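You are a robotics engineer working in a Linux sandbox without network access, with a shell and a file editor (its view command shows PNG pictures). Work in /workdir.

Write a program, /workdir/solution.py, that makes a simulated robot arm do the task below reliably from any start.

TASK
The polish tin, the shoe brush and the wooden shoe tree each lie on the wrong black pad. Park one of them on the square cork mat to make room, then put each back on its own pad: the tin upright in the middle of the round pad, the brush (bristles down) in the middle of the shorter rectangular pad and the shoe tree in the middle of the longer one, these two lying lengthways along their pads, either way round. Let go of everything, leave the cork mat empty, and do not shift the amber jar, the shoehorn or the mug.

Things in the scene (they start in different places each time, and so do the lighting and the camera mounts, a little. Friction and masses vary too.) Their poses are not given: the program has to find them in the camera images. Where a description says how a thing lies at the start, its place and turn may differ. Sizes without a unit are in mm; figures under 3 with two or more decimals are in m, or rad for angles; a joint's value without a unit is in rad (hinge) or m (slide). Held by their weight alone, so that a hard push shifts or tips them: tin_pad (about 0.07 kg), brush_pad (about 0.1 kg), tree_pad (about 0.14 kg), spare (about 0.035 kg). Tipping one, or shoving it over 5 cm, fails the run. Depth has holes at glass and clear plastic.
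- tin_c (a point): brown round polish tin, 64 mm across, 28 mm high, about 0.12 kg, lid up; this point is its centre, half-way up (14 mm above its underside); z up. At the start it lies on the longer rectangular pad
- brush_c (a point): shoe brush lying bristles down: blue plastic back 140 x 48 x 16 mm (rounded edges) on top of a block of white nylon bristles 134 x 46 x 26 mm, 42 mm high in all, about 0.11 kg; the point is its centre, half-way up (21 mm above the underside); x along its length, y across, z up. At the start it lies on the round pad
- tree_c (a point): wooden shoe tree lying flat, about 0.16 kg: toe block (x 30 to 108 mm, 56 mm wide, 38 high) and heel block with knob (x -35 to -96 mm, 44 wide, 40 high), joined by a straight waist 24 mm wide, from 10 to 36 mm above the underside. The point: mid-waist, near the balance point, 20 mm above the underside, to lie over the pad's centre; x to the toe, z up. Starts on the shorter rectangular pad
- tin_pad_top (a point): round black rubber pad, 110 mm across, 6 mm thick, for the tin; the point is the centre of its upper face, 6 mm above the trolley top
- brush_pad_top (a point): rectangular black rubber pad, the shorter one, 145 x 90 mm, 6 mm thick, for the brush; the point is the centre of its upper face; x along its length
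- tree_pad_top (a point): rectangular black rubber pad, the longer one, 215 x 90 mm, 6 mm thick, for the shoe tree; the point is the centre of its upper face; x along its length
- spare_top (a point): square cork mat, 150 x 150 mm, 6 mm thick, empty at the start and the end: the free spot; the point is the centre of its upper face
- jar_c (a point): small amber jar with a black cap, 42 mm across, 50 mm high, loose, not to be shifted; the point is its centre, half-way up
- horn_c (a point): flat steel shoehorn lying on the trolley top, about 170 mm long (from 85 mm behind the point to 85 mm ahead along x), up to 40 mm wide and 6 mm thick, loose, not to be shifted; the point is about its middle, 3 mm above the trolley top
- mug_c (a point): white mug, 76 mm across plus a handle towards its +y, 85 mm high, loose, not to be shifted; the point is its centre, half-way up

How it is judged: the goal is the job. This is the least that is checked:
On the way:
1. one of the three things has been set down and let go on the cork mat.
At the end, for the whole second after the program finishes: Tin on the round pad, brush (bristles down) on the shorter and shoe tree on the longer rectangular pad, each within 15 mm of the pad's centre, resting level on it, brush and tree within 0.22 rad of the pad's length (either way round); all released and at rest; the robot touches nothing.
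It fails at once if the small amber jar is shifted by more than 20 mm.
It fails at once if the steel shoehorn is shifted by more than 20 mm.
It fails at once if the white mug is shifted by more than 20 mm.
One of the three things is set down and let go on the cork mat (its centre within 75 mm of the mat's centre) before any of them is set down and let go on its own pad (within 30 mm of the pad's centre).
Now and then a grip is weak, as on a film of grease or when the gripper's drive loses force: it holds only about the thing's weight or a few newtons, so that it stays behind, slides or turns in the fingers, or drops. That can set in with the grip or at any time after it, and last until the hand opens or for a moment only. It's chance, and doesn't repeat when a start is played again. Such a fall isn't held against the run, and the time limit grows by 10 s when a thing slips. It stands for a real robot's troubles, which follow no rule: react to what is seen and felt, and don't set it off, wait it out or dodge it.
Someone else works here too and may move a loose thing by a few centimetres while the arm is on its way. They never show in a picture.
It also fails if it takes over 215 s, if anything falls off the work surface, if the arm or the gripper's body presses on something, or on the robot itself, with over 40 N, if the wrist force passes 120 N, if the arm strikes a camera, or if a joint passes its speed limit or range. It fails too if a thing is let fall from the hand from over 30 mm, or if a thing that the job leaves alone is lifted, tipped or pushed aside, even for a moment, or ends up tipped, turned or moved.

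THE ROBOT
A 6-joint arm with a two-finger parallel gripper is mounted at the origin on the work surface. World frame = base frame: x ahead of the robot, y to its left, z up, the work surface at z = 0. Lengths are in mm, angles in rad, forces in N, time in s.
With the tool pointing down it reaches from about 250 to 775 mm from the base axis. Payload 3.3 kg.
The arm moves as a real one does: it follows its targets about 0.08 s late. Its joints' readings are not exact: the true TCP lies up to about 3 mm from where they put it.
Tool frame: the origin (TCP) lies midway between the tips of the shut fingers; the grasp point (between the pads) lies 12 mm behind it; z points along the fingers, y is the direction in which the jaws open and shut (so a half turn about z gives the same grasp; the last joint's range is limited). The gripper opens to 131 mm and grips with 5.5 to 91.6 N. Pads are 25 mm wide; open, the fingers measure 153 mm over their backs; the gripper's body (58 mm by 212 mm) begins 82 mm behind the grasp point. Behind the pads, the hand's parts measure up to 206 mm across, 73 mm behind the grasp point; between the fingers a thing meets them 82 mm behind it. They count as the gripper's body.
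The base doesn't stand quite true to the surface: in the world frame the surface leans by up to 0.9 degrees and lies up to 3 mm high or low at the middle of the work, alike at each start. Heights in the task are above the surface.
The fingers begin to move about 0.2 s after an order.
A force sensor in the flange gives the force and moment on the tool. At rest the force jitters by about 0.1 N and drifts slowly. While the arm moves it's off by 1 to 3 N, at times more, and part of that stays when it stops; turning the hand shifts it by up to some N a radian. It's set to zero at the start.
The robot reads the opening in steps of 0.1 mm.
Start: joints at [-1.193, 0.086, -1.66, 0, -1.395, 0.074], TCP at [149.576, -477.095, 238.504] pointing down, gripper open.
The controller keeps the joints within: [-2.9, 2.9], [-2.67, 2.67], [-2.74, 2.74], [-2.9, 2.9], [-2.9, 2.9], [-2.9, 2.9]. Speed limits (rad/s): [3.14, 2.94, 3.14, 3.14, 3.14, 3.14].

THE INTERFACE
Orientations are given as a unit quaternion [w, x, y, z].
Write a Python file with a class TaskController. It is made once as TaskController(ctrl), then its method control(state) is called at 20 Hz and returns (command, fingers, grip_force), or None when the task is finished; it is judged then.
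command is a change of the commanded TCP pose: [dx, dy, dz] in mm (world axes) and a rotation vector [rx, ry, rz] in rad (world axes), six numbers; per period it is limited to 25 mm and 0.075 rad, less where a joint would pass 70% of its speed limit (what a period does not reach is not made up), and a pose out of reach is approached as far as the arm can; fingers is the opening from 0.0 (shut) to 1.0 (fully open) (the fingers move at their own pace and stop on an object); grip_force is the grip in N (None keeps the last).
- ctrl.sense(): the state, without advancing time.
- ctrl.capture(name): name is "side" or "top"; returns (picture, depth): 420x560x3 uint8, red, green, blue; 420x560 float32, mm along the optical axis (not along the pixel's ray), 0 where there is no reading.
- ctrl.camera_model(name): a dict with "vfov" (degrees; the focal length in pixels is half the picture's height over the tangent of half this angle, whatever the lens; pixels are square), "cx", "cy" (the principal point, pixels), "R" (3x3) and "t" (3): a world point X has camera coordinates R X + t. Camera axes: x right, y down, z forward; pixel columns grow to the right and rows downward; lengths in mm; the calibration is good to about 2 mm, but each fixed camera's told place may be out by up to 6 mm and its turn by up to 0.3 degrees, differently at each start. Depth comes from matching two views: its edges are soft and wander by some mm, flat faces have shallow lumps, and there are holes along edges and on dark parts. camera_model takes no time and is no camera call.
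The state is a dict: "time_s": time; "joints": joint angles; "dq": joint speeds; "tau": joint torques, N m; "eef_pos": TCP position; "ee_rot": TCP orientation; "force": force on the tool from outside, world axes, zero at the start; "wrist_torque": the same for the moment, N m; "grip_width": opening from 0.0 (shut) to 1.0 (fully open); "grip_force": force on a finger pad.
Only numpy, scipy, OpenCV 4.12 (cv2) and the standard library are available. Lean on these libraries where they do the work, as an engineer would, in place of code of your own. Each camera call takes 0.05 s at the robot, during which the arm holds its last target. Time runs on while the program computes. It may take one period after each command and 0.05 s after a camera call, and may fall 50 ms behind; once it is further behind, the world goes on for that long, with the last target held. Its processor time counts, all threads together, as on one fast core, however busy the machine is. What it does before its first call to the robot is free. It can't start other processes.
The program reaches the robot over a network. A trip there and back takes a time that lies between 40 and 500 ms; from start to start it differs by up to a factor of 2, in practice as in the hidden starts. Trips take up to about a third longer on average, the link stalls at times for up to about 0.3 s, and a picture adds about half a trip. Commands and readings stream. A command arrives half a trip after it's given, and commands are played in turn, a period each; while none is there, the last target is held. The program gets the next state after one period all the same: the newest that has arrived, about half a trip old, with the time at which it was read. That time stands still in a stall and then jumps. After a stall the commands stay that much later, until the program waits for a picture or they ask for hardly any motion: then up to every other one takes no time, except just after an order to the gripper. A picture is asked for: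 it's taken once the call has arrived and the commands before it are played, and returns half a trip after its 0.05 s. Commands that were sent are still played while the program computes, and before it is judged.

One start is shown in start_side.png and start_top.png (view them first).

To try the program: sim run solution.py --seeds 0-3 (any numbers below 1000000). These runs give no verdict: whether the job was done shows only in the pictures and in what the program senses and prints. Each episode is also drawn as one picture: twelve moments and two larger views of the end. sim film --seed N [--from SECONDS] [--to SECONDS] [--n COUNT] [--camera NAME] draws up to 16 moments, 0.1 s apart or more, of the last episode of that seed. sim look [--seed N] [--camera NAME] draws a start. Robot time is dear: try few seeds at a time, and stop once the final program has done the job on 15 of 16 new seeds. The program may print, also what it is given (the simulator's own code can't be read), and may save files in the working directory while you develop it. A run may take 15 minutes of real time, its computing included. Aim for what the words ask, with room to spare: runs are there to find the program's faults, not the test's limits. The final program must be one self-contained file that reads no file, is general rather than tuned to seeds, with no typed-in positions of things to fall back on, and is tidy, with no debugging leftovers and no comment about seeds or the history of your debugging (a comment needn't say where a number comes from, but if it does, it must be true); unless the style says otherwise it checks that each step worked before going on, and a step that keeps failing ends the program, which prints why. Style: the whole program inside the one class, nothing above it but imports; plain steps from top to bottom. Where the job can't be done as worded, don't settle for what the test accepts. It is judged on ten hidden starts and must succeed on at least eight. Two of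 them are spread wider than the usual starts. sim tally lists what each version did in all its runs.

View /workdir/start_side.png

View /workdir/start_top.png

```bash
cd /workdir; ls -la; sim --help; sim run --help; sim look --help; sim film --help; python3 -c "import numpy,scipy,cv2;print(numpy.__version__,scipy.__version__,cv2.__version__)"; nproc
```

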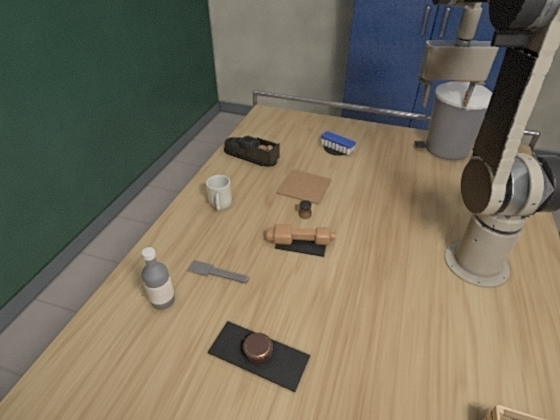

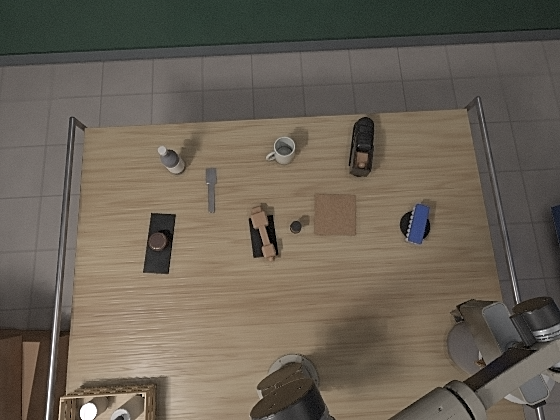

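```text
total 648
drwxr-xr-x  3 agent agent   4096 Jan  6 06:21 .
drwxr-xr-x 23 root  root    4096 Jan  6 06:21 ..
drwxr-xr-x  2 agent agent   4096 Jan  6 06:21 pics
-rw-r--r--  1 agent agent 313846 Jan  1  1970 start_side.png
-rw-r--r--  1 agent agent 333062 Jan  1  1970 start_top.png
usage: sim [-h] {run,look,film,tally} ...

positional arguments:
  {run,look,film,tally}

options:
  -h, --help            show this help message and exit
usage: sim run [-h] [--seeds SEEDS] [--film] program

positional arguments:
  program

options:
  -h, --help     show this help message and exit
  --seeds SEEDS
  --film
usage: sim look [-h] [--seed SEED] [--camera CAMERA]

options:
  -h, --help       show this help message and exit
  --seed SEED
  --camera CAMERA
usage: sim film [-h] [--seed SEED] [--from START] [--to STOP] [--n N]
                [--camera CAMERA]

options:
  -h, --help       show this help message and exit
  --seed SEED
  --from START
  --to STOP
  --n N
  --camera CAMERA
2.3.5 1.16.1 4.12.0
4
```

```bash
cd /workdir; for s in 0 1 2 3 4 5; do sim look --seed $s; done; ls pics; sim tally
```

```text
picture: /workdir/pics/look_1.png
picture: /workdir/pics/look_2.png
picture: /workdir/pics/look_3.png
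picture: /workdir/pics/look_4.png
picture: /workdir/pics/look_5.png
picture: /workdir/pics/look_6.png
look_1.png
look_2.png
look_3.png
look_4.png
look_5.png
look_6.png
no runs yet
```

```bash
cd /workdir; python3 -c "
import cv2,numpy as np
ims=[cv2.imread(f'pics/look_{i}.png') for i in range(1,7)]
print([i.shape for i in ims])
cv2.imwrite('m.png',np.vstack([np.hstack(ims[0:2]),np.hstack(ims[2:4]),np.hstack(ims[4:6])]))
"
```

View /workdir/m.png

```text
[(420, 560, 3), (420, 560, 3), (420, 560, 3), (420, 560, 3), (420, 560, 3), (420, 560, 3)]
```

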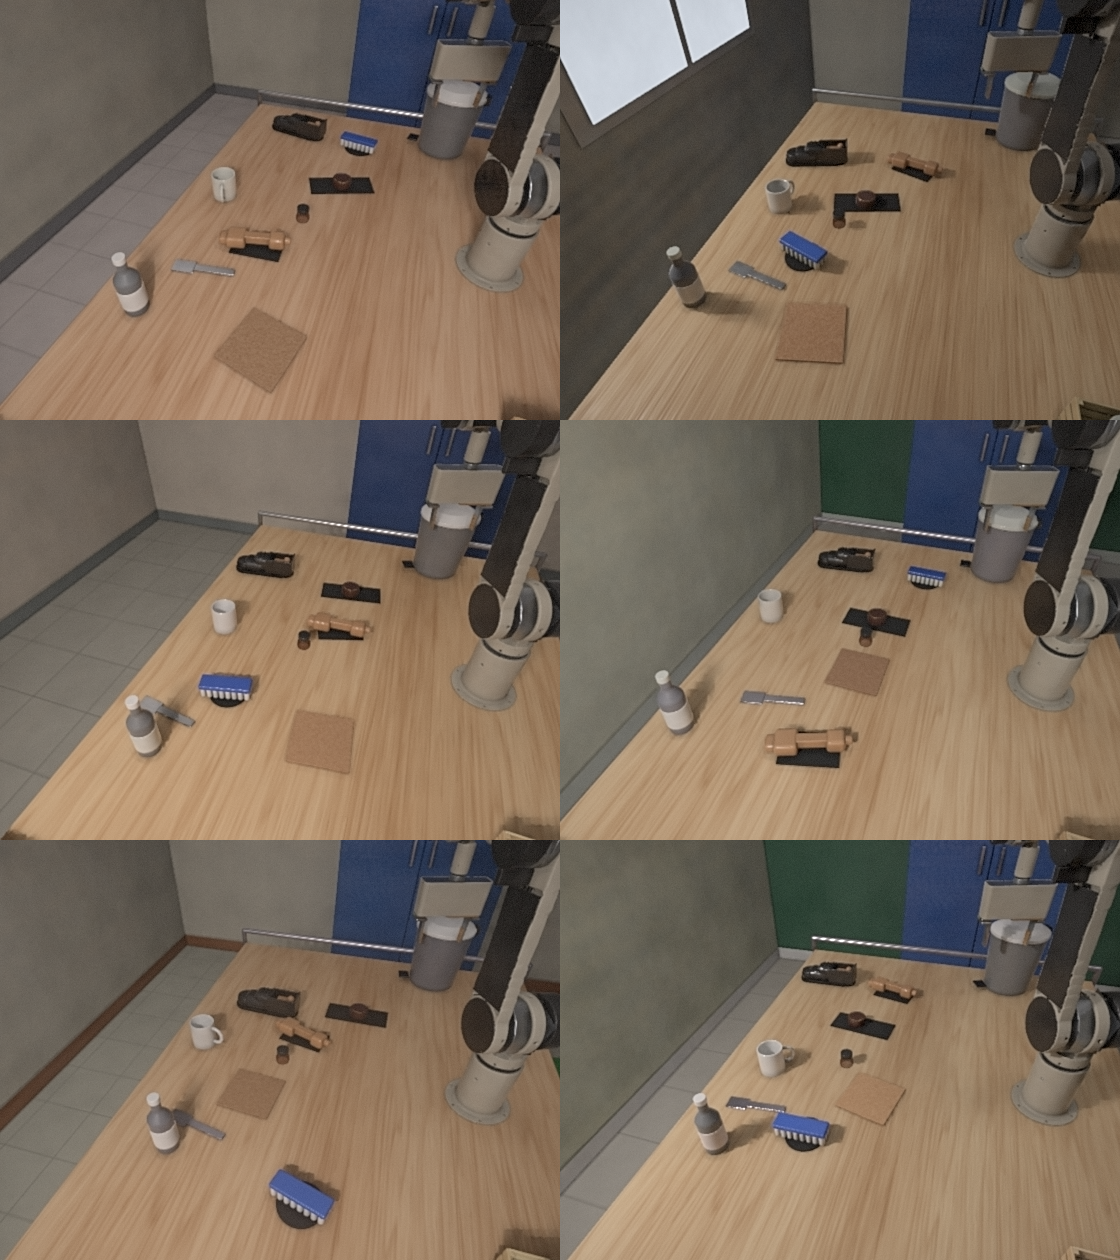

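```bash
cd /workdir; mkdir -p data; cat > grab.py <<'E'
import numpy as np, pickle, glob, time
class TaskController:
    def __init__(s, ctrl):
        s.c=ctrl
    def control(s, st):
        d={'state':st}
        for n in ('top','side'):
            d[n]=[]
            for k in range(3):
                d[n].append(s.c.capture(n)); print(n, s.c.sense()['time_s'])
            d[n+'_m']=s.c.camera_model(n)
        k=len(glob.glob('/workdir/data/g*.pk'))
        key=int(abs(d['top_m']['t'][0])*1000)%100000
        pickle.dump(d,open(f'/workdir/data/g{key}.pk','wb'))
        print(key, st, d['top_m'], d['side_m'])
        return None
E
sim run grab.py --seeds 0-1; ls data pics
```

```text
seed 0: ran (4.08 s)
  peaks (forces smoothed over 0.04 s; joint_speed as a share of its limit): {'wrist_N': 0.03, 'joint_speed': 0.0}
  printed:
    top 0.3083
    top 0.7167
    top 1.225
    side 1.7
    side 2.1167
    side 2.625
    17895 {'time_s': 0.0, 'joints': array([-1.19301779e+00,  8.64906791e-02, -1.66076815e+00,  1.14045742e-04,
           -1.39520095e+00,  7.39680674e-02]), 'dq': array([ 0.00135472, -0.00076377, -0.00253526, -0.00102915, -0.00244728,
           -0.00012374]), 'tau': array([ 2.31178585e-01, -2.23855547e+01,  1.91095857e+01, -9.47289906e-01,
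            2.72186549e-03,  2.79754910e-03]), 'eef_pos': array([ 149.52266583, -476.87957972,  238.08625703]), 'ee_rot': array([-2.77708445e-04,  8.05958754e-01, -5.91971532e-01, -3.37648492e-04]), 'force': array([0., 0., 0.]), 'wrist_torque': array([-6.27189659e-05, -8.82475888e-04,  5.33818842e-04]), 'grip_force': 0.0, 'grip_width': 0.9998932764140877} {'vfov': 63.37549586863372, 'cx': 281.55905000108896, 'cy': 205.34879759353382, 'R': array([[-0.0241636 , -0.99970687,  0.00151563],
           [-0.97716384,  0.02329851, -0.21120608],
           [ 0.21110885, -0.00658451, -0.97744038]]), 't': array([  17.89505027,  584.8827753 , 1100.01186813])} {'vfov': 57.25932405923965, 'cx': 283.1593563928183, 'cy': 205.84873856999457, 'R': array([[-0.94987717, -0.31160224,  0.02524692],
           [-0.21891818,  0.60533784, -0.7652718 ],
           [ 0.22317749, -0.73244122, -0.64321199]]), 't': array([ 557.85399855,  166.9888999 , 1053.39326021])}
seed 1: ran (4.37 s)
  peaks (forces smoothed over 0.04 s; joint_speed as a share of its limit): {'wrist_N': 0.03, 'joint_speed': 0.0}
  printed:
    top 0.35
    top 0.8417
    top 1.4083
    side 1.9
    side 2.4417
    side 2.9083
    41806 {'time_s': 0.0, 'joints': array([-1.19300283e+00,  8.65043878e-02, -1.66078901e+00,  9.91562479e-05,
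           -1.39519673e+00,  7.40076333e-02]), 'dq': array([-5.36401330e-04,  5.69332662e-04, -2.13191253e-03, -4.80027942e-06,
            2.81510922e-03,  2.26241999e-03]), 'tau': array([ 2.32704479e-01, -2.23947818e+01,  1.91130683e+01, -9.46244930e-01,
            1.04974825e-02,  6.53557245e-03]), 'eef_pos': array([ 149.52211941, -476.87183478,  238.07047106]), 'ee_rot': array([-2.79539705e-04,  8.05952237e-01, -5.91980395e-01, -3.54405061e-04]), 'force': array([0., 0., 0.]), 'wrist_torque': array([0.0102284 , 0.00681854, 0.00385417]), 'grip_force': 0.0, 'grip_width': 0.9998932764140877} {'vfov': 63.37549586863372, 'cx': 281.55905000108896, 'cy': 205.34879759353382, 'R': array([[-0.03864263, -0.99923562, -0.00591037],
           [-0.97506183,  0.03900006, -0.21847979],
           [ 0.2185433 , -0.00267966, -0.97582357]]), 't': array([  41.80680341,  580.04395936, 1119.98668059])} {'vfov': 57.25932405923965, 'cx': 283.1593563928183, 'cy': 205.84873856999457, 'R': array([[-0.95944194, -0.28182925, -0.00659109],
           [-0.17806866,  0.62400005, -0.76086496],
           [ 0.21854684, -0.72883208, -0.64887678]]), 't': array([ 564.93992305,  136.11710776, 1076.23354146])}
2 run
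data:
g17895.pk
g41806.pk

pics:
look_1.png
look_2.png
look_3.png
look_4.png
look_5.png
look_6.png
```

```bash
cd /workdir; sed -i '/print(n,/s/; print.*//; s/print(key.*/print(key)/' grab.py; sim run grab.py --seeds 2-13 | grep -v peaks | tr '\n' ' '; cat > v.py <<'E'
import pickle,cv2,numpy as np,sys
d=pickle.load(open(sys.argv[1],'rb'))
rows=[]
for n in ('top','side'):
    im,dep=d[n][0]; m=d[n+'_m']
    f=210/np.tan(np.radians(m['vfov']/2))
    v,u=np.mgrid[:420,:560]
    P=np.dstack([(u-m['cx'])/f*dep,(v-m['cy'])/f*dep,dep])
    W=(P-m['t'])@m['R']
    z=W[...,2]
    c=cv2.applyColorMap(np.clip((z+15)/75*255,0,255).astype('u1'),cv2.COLORMAP_TURBO); c[dep==0]=0
    print(n,-m['R'].T@m['t'], np.std(d[n][0][1][200:300,200:300]-d[n][1][1][200:300,200:300]))
    rows.append(np.hstack([im[...,::-1],c]))
cv2.imwrite('m.png',cv2.resize(np.vstack(rows),None,fx=1.7,fy=1.7,interpolation=cv2.INTER_NEAREST))
E
python3 v.py data/g17895.pk
```

View /workdir/m.png

```text
seed 2: ran (4.9 s)   printed:     62393 seed 3: ran (3.62 s)   printed:     17024 seed 4: ran (4.84 s)   printed:     25842 seed 5: ran (4.88 s)   printed:     65459 seed 6: ran (4.81 s)   printed:     12477 seed 7: ran (3.75 s)   printed:     32195 seed 8: ran (4.55 s)   printed:     52397 seed 9: ran (3.88 s)   printed:     37742 seed 10: ran (3.93 s)   printed:     13864 seed 11: ran (3.57 s)   printed:     6810 seed 12: ran (3.88 s)   printed:     51590 seed 13: ran (5.15 s)   printed:     23250 12 run top [ 339.73646522   11.50595069 1198.69969175] 110.417625
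side [331.35601759 844.29250215 791.26297618] 130.77959
```

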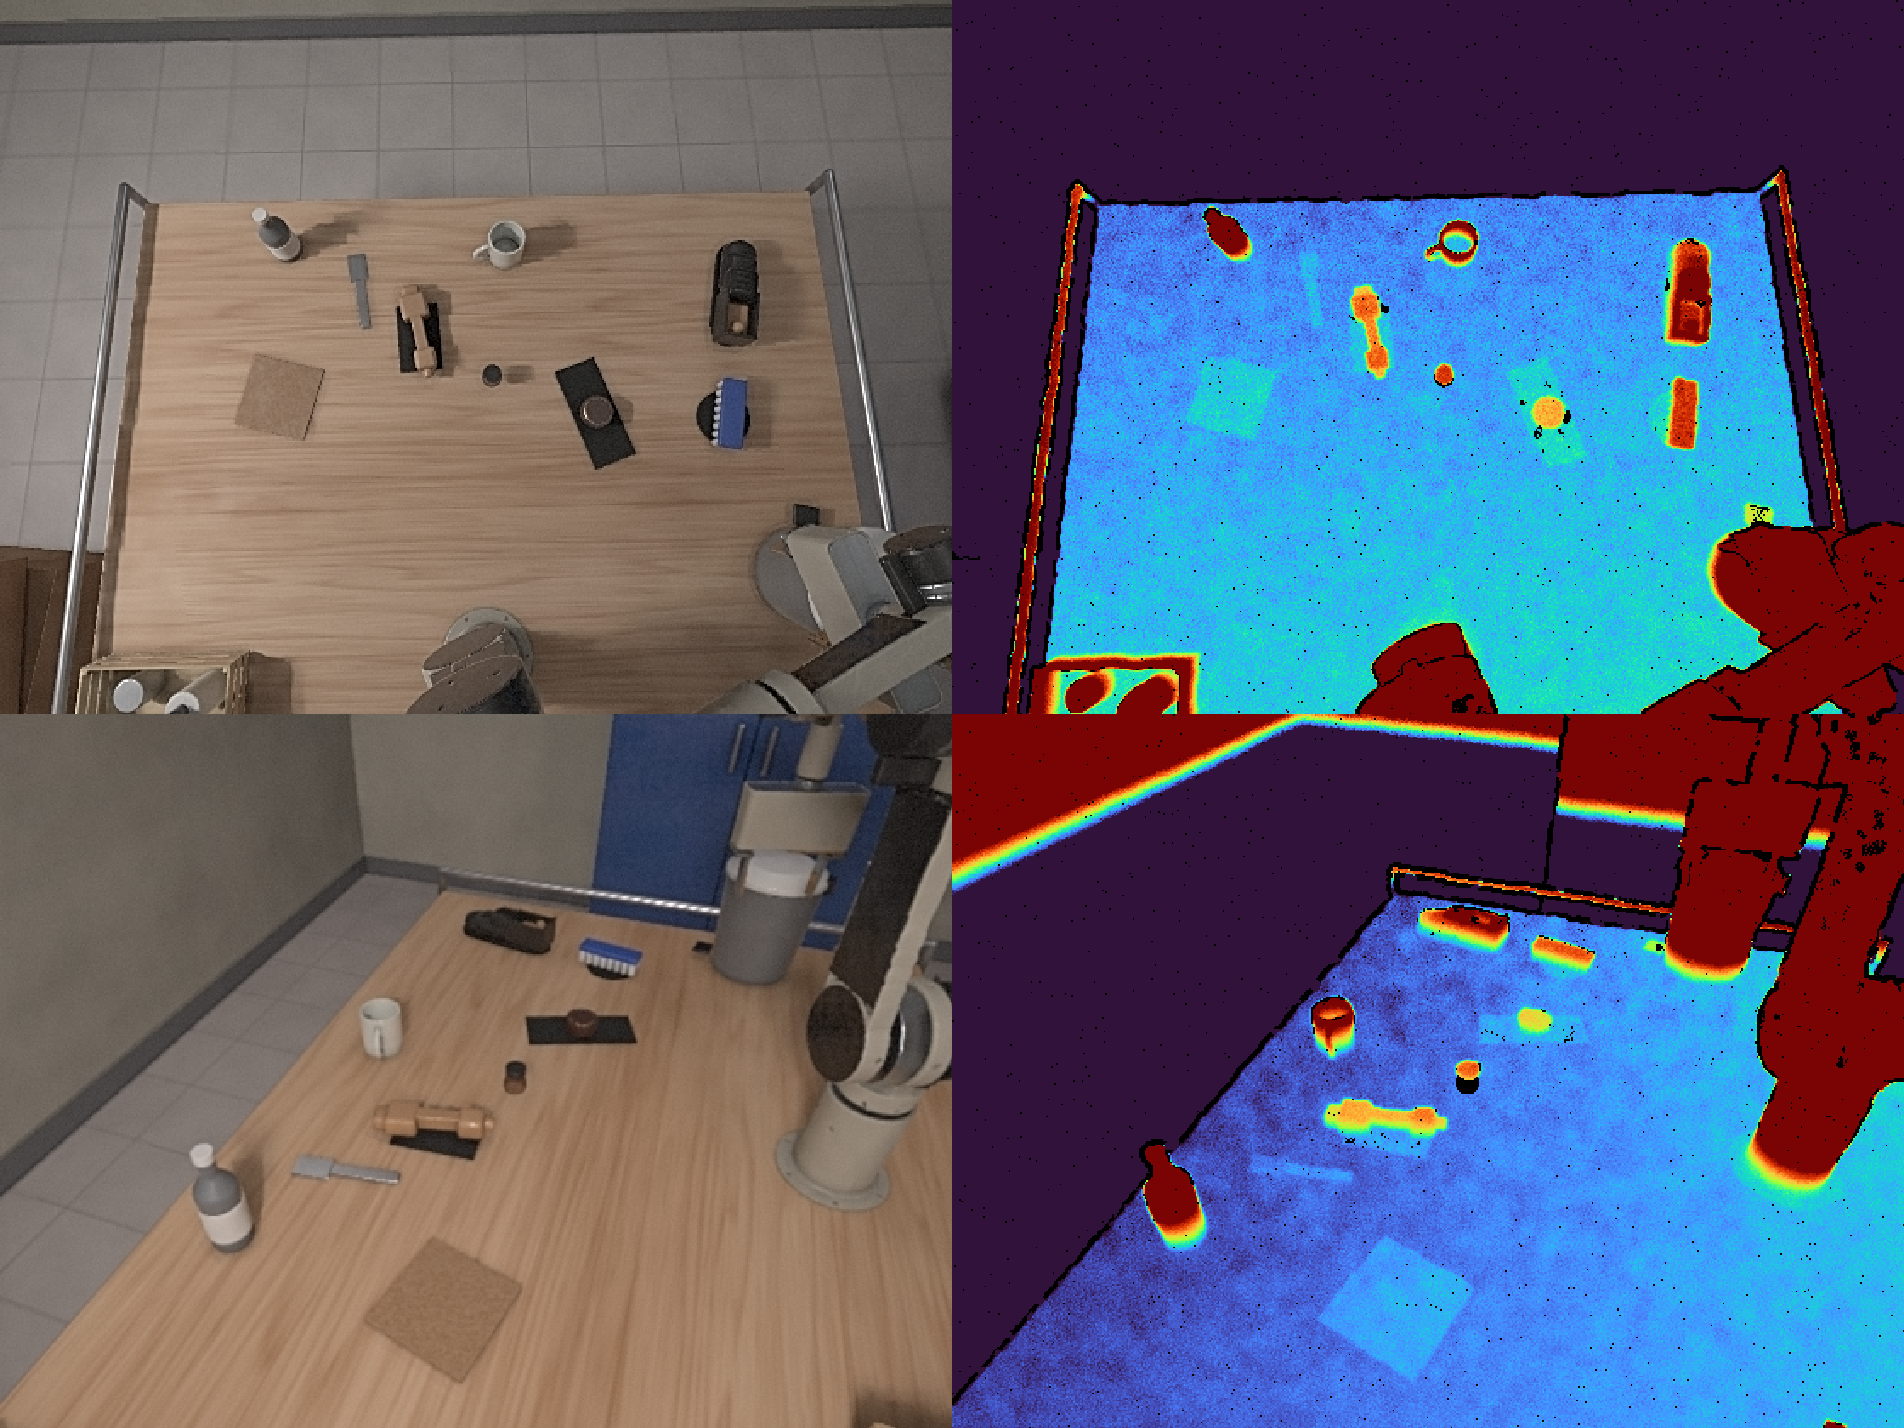

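```bash
cd /workdir; cat > v2.py <<'E'
import pickle,cv2,numpy as np,sys,glob
def cloud(d,n,k=None):
    m=d[n+'_m']
    if k is None:
        D=np.array([x[1] for x in d[n]]); dep=D.sum(0)/np.maximum((D>0).sum(0),1); im=np.mean([x[0] for x in d[n]],0).astype('u1')
    else: im,dep=d[n][k]
    f=210/np.tan(np.radians(m['vfov']/2))
    v,u=np.mgrid[:420,:560]
    P=np.dstack([(u-m['cx'])/f*dep,(v-m['cy'])/f*dep,dep])
    W=(P-m['t'])@m['R']
    ok=(dep>0)&(abs(W[...,2])<25)&(W[...,0]>150)&(W[...,0]<800)&(abs(W[...,1])<550)
    p=W[ok]
    A=np.c_[p[:,0]-500,p[:,1],np.ones(len(p))]; w=np.ones(len(p),bool)
    for t in (10,5,3,3,3):
        c=np.linalg.lstsq(A[w],p[w,2],rcond=None)[0]; w=abs(A@c-p[:,2])<t
    h=W[...,2]-(c[0]*(W[...,0]-500)+c[1]*W[...,1]+c[2])
    h[dep==0]=np.nan
    return im,W,h,c,m,f
def ortho(img,m,f,c,z,s=1.5):
    X,Y=np.meshgrid(np.arange(900,150,-s),np.arange(650,-650,-s),indexing='ij')
    Z=c[0]*(X-500)+c[1]*Y+c[2]+z
    P=np.dstack([X,Y,Z])@m['R'].T+m['t']
    return cv2.remap(img,(P[...,0]/P[...,2]*f+m['cx']).astype('f4'),(P[...,1]/P[...,2]*f+m['cy']).astype('f4'),cv2.INTER_LINEAR)
if __name__=='__main__':
    fs=sorted(glob.glob('data/g*.pk'))
    T=[]
    for fn in fs:
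        d=pickle.load(open(fn,'rb'))
        o=[]
        for n in ('top','side'):
            im,W,h,c,m,f=cloud(d,n,0)
            print(fn,n,np.round(c*[1000,1000,1],1),np.round(-m['R'].T@m['t']),end=' ')
            col=cv2.applyColorMap(np.clip((np.nan_to_num(h)+6)/20*255,0,255).astype('u1'),cv2.COLORMAP_TURBO);col[np.isnan(h)]=0
            o.append(np.hstack([ortho(im[...,::-1].copy(),m,f,c,6),ortho(col,m,f,c,6)]))
            if n=='top':T.append(ortho(im[...,::-1].copy(),m,f,c,6,2))
        print()
        cv2.imwrite(fn[:-3]+'.png',np.vstack(o))
    T.append(T[0]*0)
    cv2.imwrite('m.png',np.vstack([np.hstack(T[i:i+3]) for i in range(0,15,3)]))
E
python3 v2.py
```

View /workdir/m.png

View /workdir/data/g41806.png

```text
data/g12477.pk top [-8.  -8.   1.7] [ 359.    8. 1213.] data/g12477.pk side [-5.3 -4.8  5.6] [332. 845. 805.] 
data/g13864.pk top [-10.2  -0.4  -1.5] [ 359.   12. 1230.] data/g13864.pk side [-11.8  -1.   -1.1] [349. 863. 830.] 
data/g17024.pk top [-9.6 -6.9  4. ] [ 347.   22. 1226.] data/g17024.pk side [-8.5 -9.4  6.2] [311. 868. 792.] 
data/g17895.pk top [-10.   -1.6   1.5] [ 340.   12. 1199.] data/g17895.pk side [-14.1  -1.5  -3.8] [331. 844. 791.] 
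data/g23250.pk top [-5.6 -3.4  6.1] [ 357.   19. 1226.] data/g23250.pk side [-13.8  -3.8   2.2] [318. 851. 822.] 
data/g25842.pk top [-10.5  -3.9  -3.9] [ 324.    9. 1223.] data/g25842.pk side [-11.6  -1.4  -2.9] [347. 832. 820.] 
data/g32195.pk top [-5.5 -4.6 -3. ] [ 319.   13. 1204.] data/g32195.pk side [-8.9 -4.6  3.8] [313. 840. 812.] 
data/g37742.pk top [-8.3 -4.4  0.6] [ 333.   21. 1224.] data/g37742.pk side [-11.    0.   -8.3] [345. 861. 814.] 
data/g41806.pk top [-10.1   1.8  -0.1] [ 322.   22. 1220.] data/g41806.pk side [-11.7  -4.9   0.1] [331. 859. 806.] 
data/g51590.pk top [-7.1 -0.5  1.1] [ 342.   29. 1213.] data/g51590.pk side [-9.8 -5.3  3.1] [315. 863. 824.] 
data/g52397.pk top [-9.2 -3.1  2.6] [ 354.   31. 1215.] data/g52397.pk side [-11.7  -6.4   4.4] [346. 846. 830.] 
data/g62393.pk top [-6.3 -3.1  5.2] [ 334.   39. 1225.] data/g62393.pk side [-4.5 -1.9  0.4] [328. 863. 827.] 
data/g65459.pk top [-9.4 -3.2 -3.7] [ 332.   34. 1211.] data/g65459.pk side [-8.5 -1.6  2.1] [314. 855. 811.] 
data/g6810.pk top [-11.4  -4.5   4.2] [ 329.   14. 1230.] data/g6810.pk side [-9.  -2.8  4.6] [339. 842. 834.]
```

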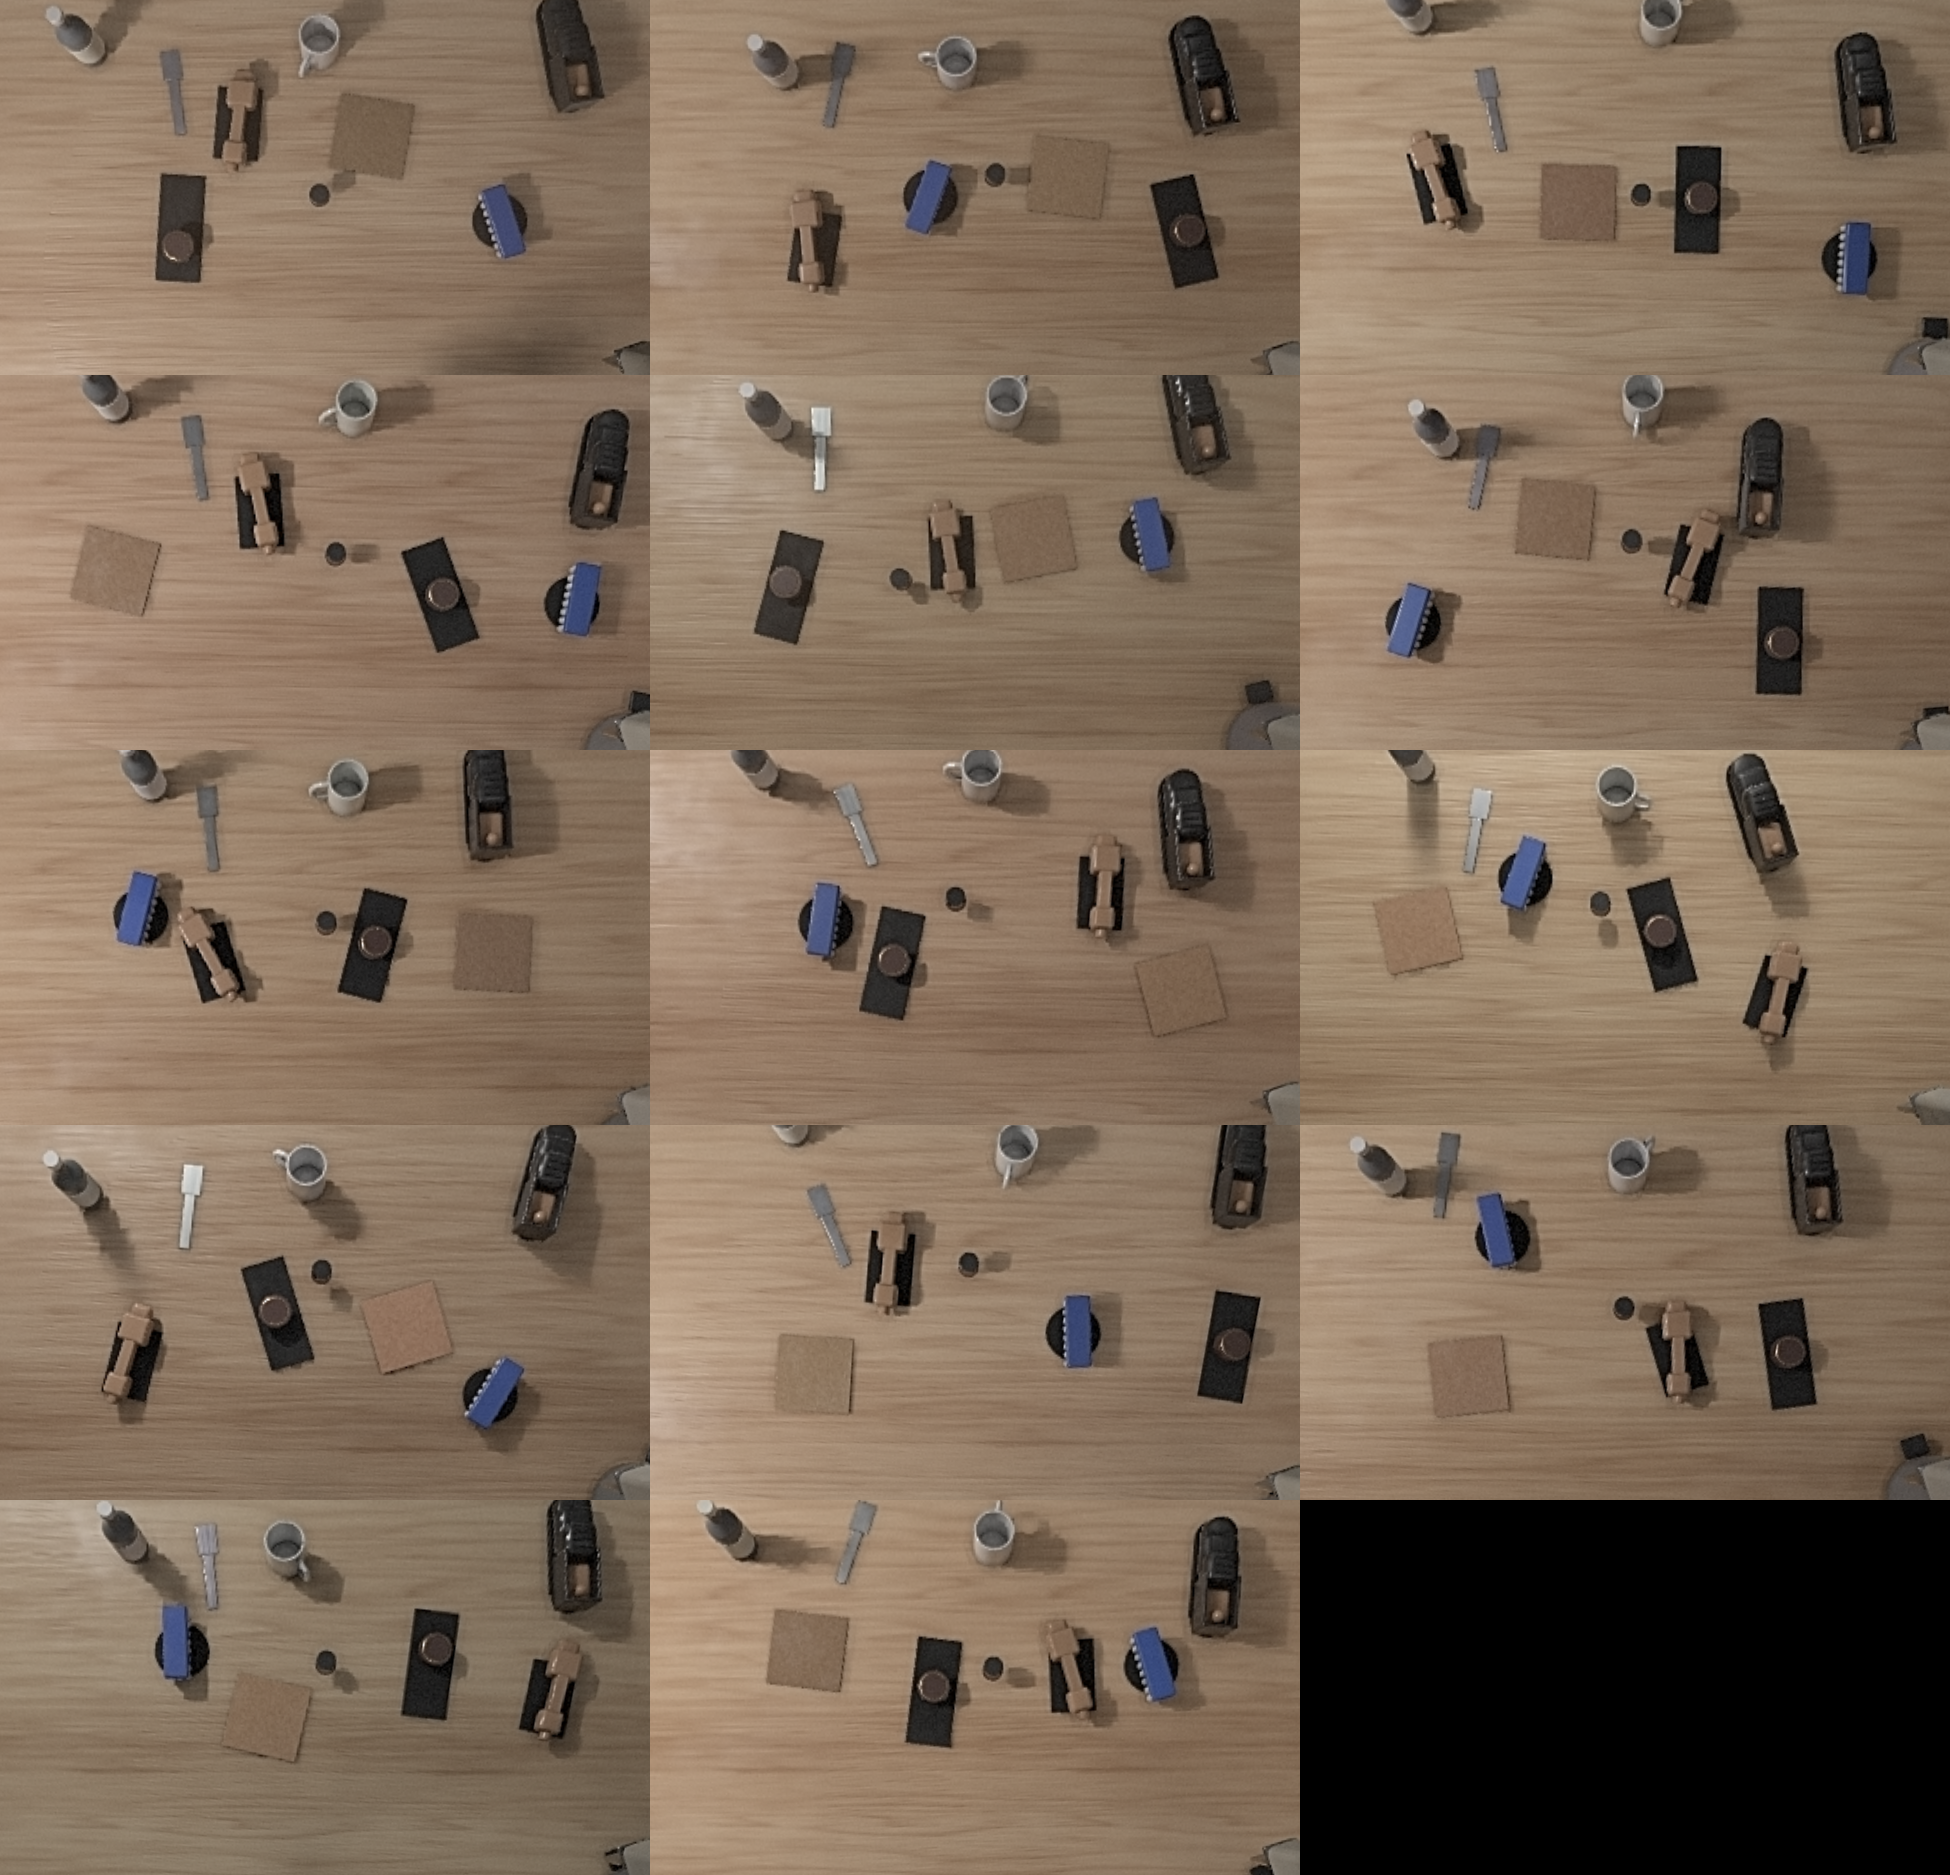

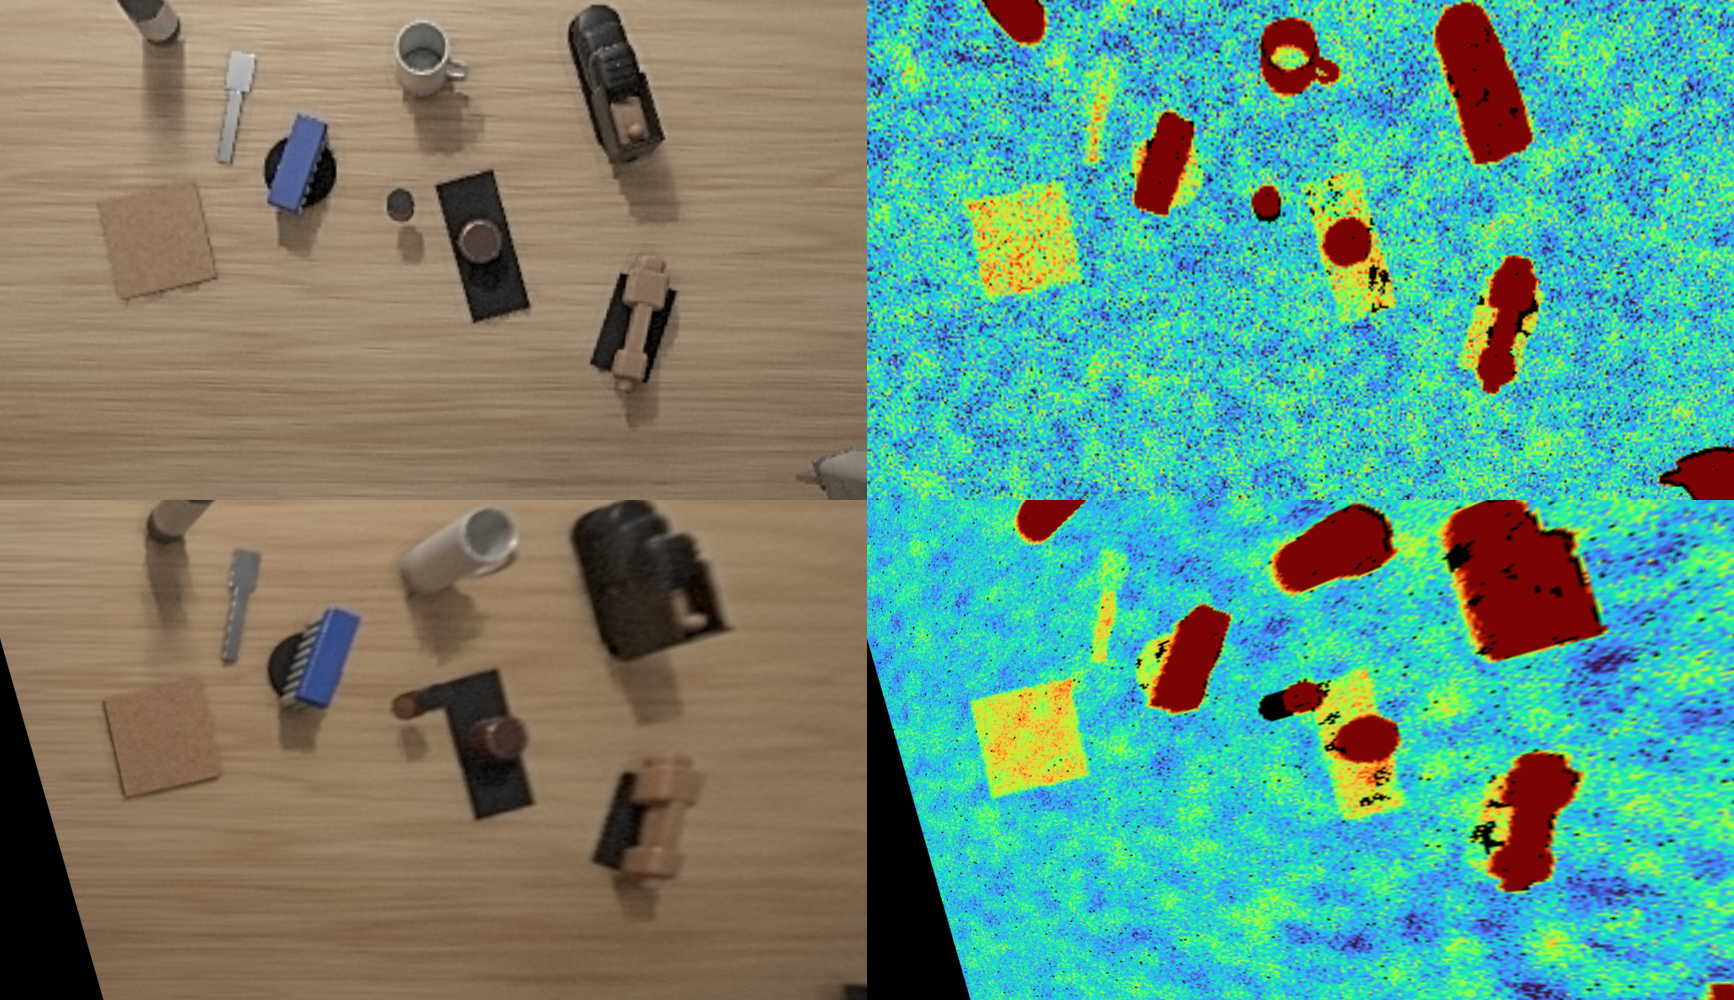

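```bash
cd /workdir; cat > v3.py <<'E'
from v2 import *
fs=sorted(glob.glob('data/g*.pk'))
T=[]
for fn in fs[:6]:
    d=pickle.load(open(fn,'rb'))
    im,W,h,c,m,f=cloud(d,'top',0)
    col=cv2.applyColorMap(np.clip((np.nan_to_num(h))/100*255,0,255).astype('u1'),cv2.COLORMAP_TURBO);col[np.isnan(h)]=0
    T.append(cv2.resize(col[110:300,110:480],None,fx=2.6,fy=2.6,interpolation=cv2.INTER_NEAREST))
    n,l,st,_=cv2.connectedComponentsWithStats((np.nan_to_num(h)>15).astype('u1'))
    print(fn,[(tuple(np.round(np.median(W[l==i],0)[:2]).astype(int).tolist()),int(np.percentile(h[l==i],98)),int(st[i,4])) for i in range(1,n) if st[i,4]>10])
cv2.imwrite('m.png',np.vstack([np.hstack(T[i:i+2]) for i in range(0,6,2)]))
d=pickle.load(open(fs[2],'rb'))
cv2.imwrite('m2.png',cv2.resize(d['side'][0][0][0:200,380:560,::-1],None,fx=5,fy=5,interpolation=cv2.INTER_CUBIC))
E
python3 v3.py
```

View /workdir/m.png

View /workdir/m2.png

```text
data/g12477.pk [((1246, -33), 255, 25931), ((332, 759), 63, 1799), ((551, -762), 63, 1168), ((769, -466), 77, 1403), ((788, 455), 179, 482), ((793, 17), 79, 386), ((672, 169), 48, 659), ((508, 12), 54, 113), ((452, -343), 52, 666), ((407, 289), 39, 310), ((179, -433), 629, 9876), ((112, 14), 701, 2509), ((-23, 557), 150, 2983), ((28, -64), 328, 78), ((-99, 628), 48, 125)]
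data/g13864.pk [((338, 762), 64, 1845), ((541, -761), 63, 1089), ((727, -434), 77, 1282), ((740, 370), 181, 468), ((771, 41), 77, 418), ((499, 91), 51, 589), ((549, -37), 53, 105), ((429, 324), 48, 701), ((438, -415), 38, 305), ((170, -431), 650, 11207), ((154, 17), 719, 3348), ((-36, 601), 135, 3902)]
data/g17024.pk [((345, 757), 63, 1772), ((179, -431), 649, 12087), ((848, 402), 179, 460), ((859, -71), 78, 437), ((690, -460), 77, 1431), ((546, 370), 48, 665), ((507, -29), 53, 99), ((500, -148), 40, 278), ((382, -443), 52, 705), ((155, 17), 718, 3369), ((-36, 594), 140, 3765)]
data/g17895.pk [((179, -427), 647, 12032), ((374, 763), 62, 1821), ((822, 409), 178, 496), ((817, -54), 78, 464), ((686, -528), 78, 1461), ((651, 127), 47, 651), ((540, -20), 53, 113), ((446, -491), 52, 680), ((457, -228), 38, 306), ((249, -620), 25, 121), ((163, 18), 716, 2723), ((-10, 579), 129, 2638)]
data/g23250.pk [((187, -431), 646, 12727), ((363, 762), 63, 1730), ((793, -421), 77, 1367), ((843, -61), 78, 414), ((786, 385), 178, 494), ((572, -338), 52, 595), ((560, 51), 48, 637), ((483, 372), 38, 294), ((489, 148), 52, 106), ((158, 19), 716, 3018), ((-20, 583), 145, 3077)]
data/g25842.pk [((318, 762), 64, 1763), ((550, -761), 63, 1095), ((840, -29), 77, 389), ((750, 350), 179, 460), ((667, -261), 78, 1256), ((542, -133), 48, 643), ((564, -12), 55, 104), ((407, 418), 51, 658), ((363, -307), 39, 303), ((177, -429), 636, 9688), ((-44, 604), 139, 4196), ((55, 35), 48, 14), ((152, 18), 719, 3023)]
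```

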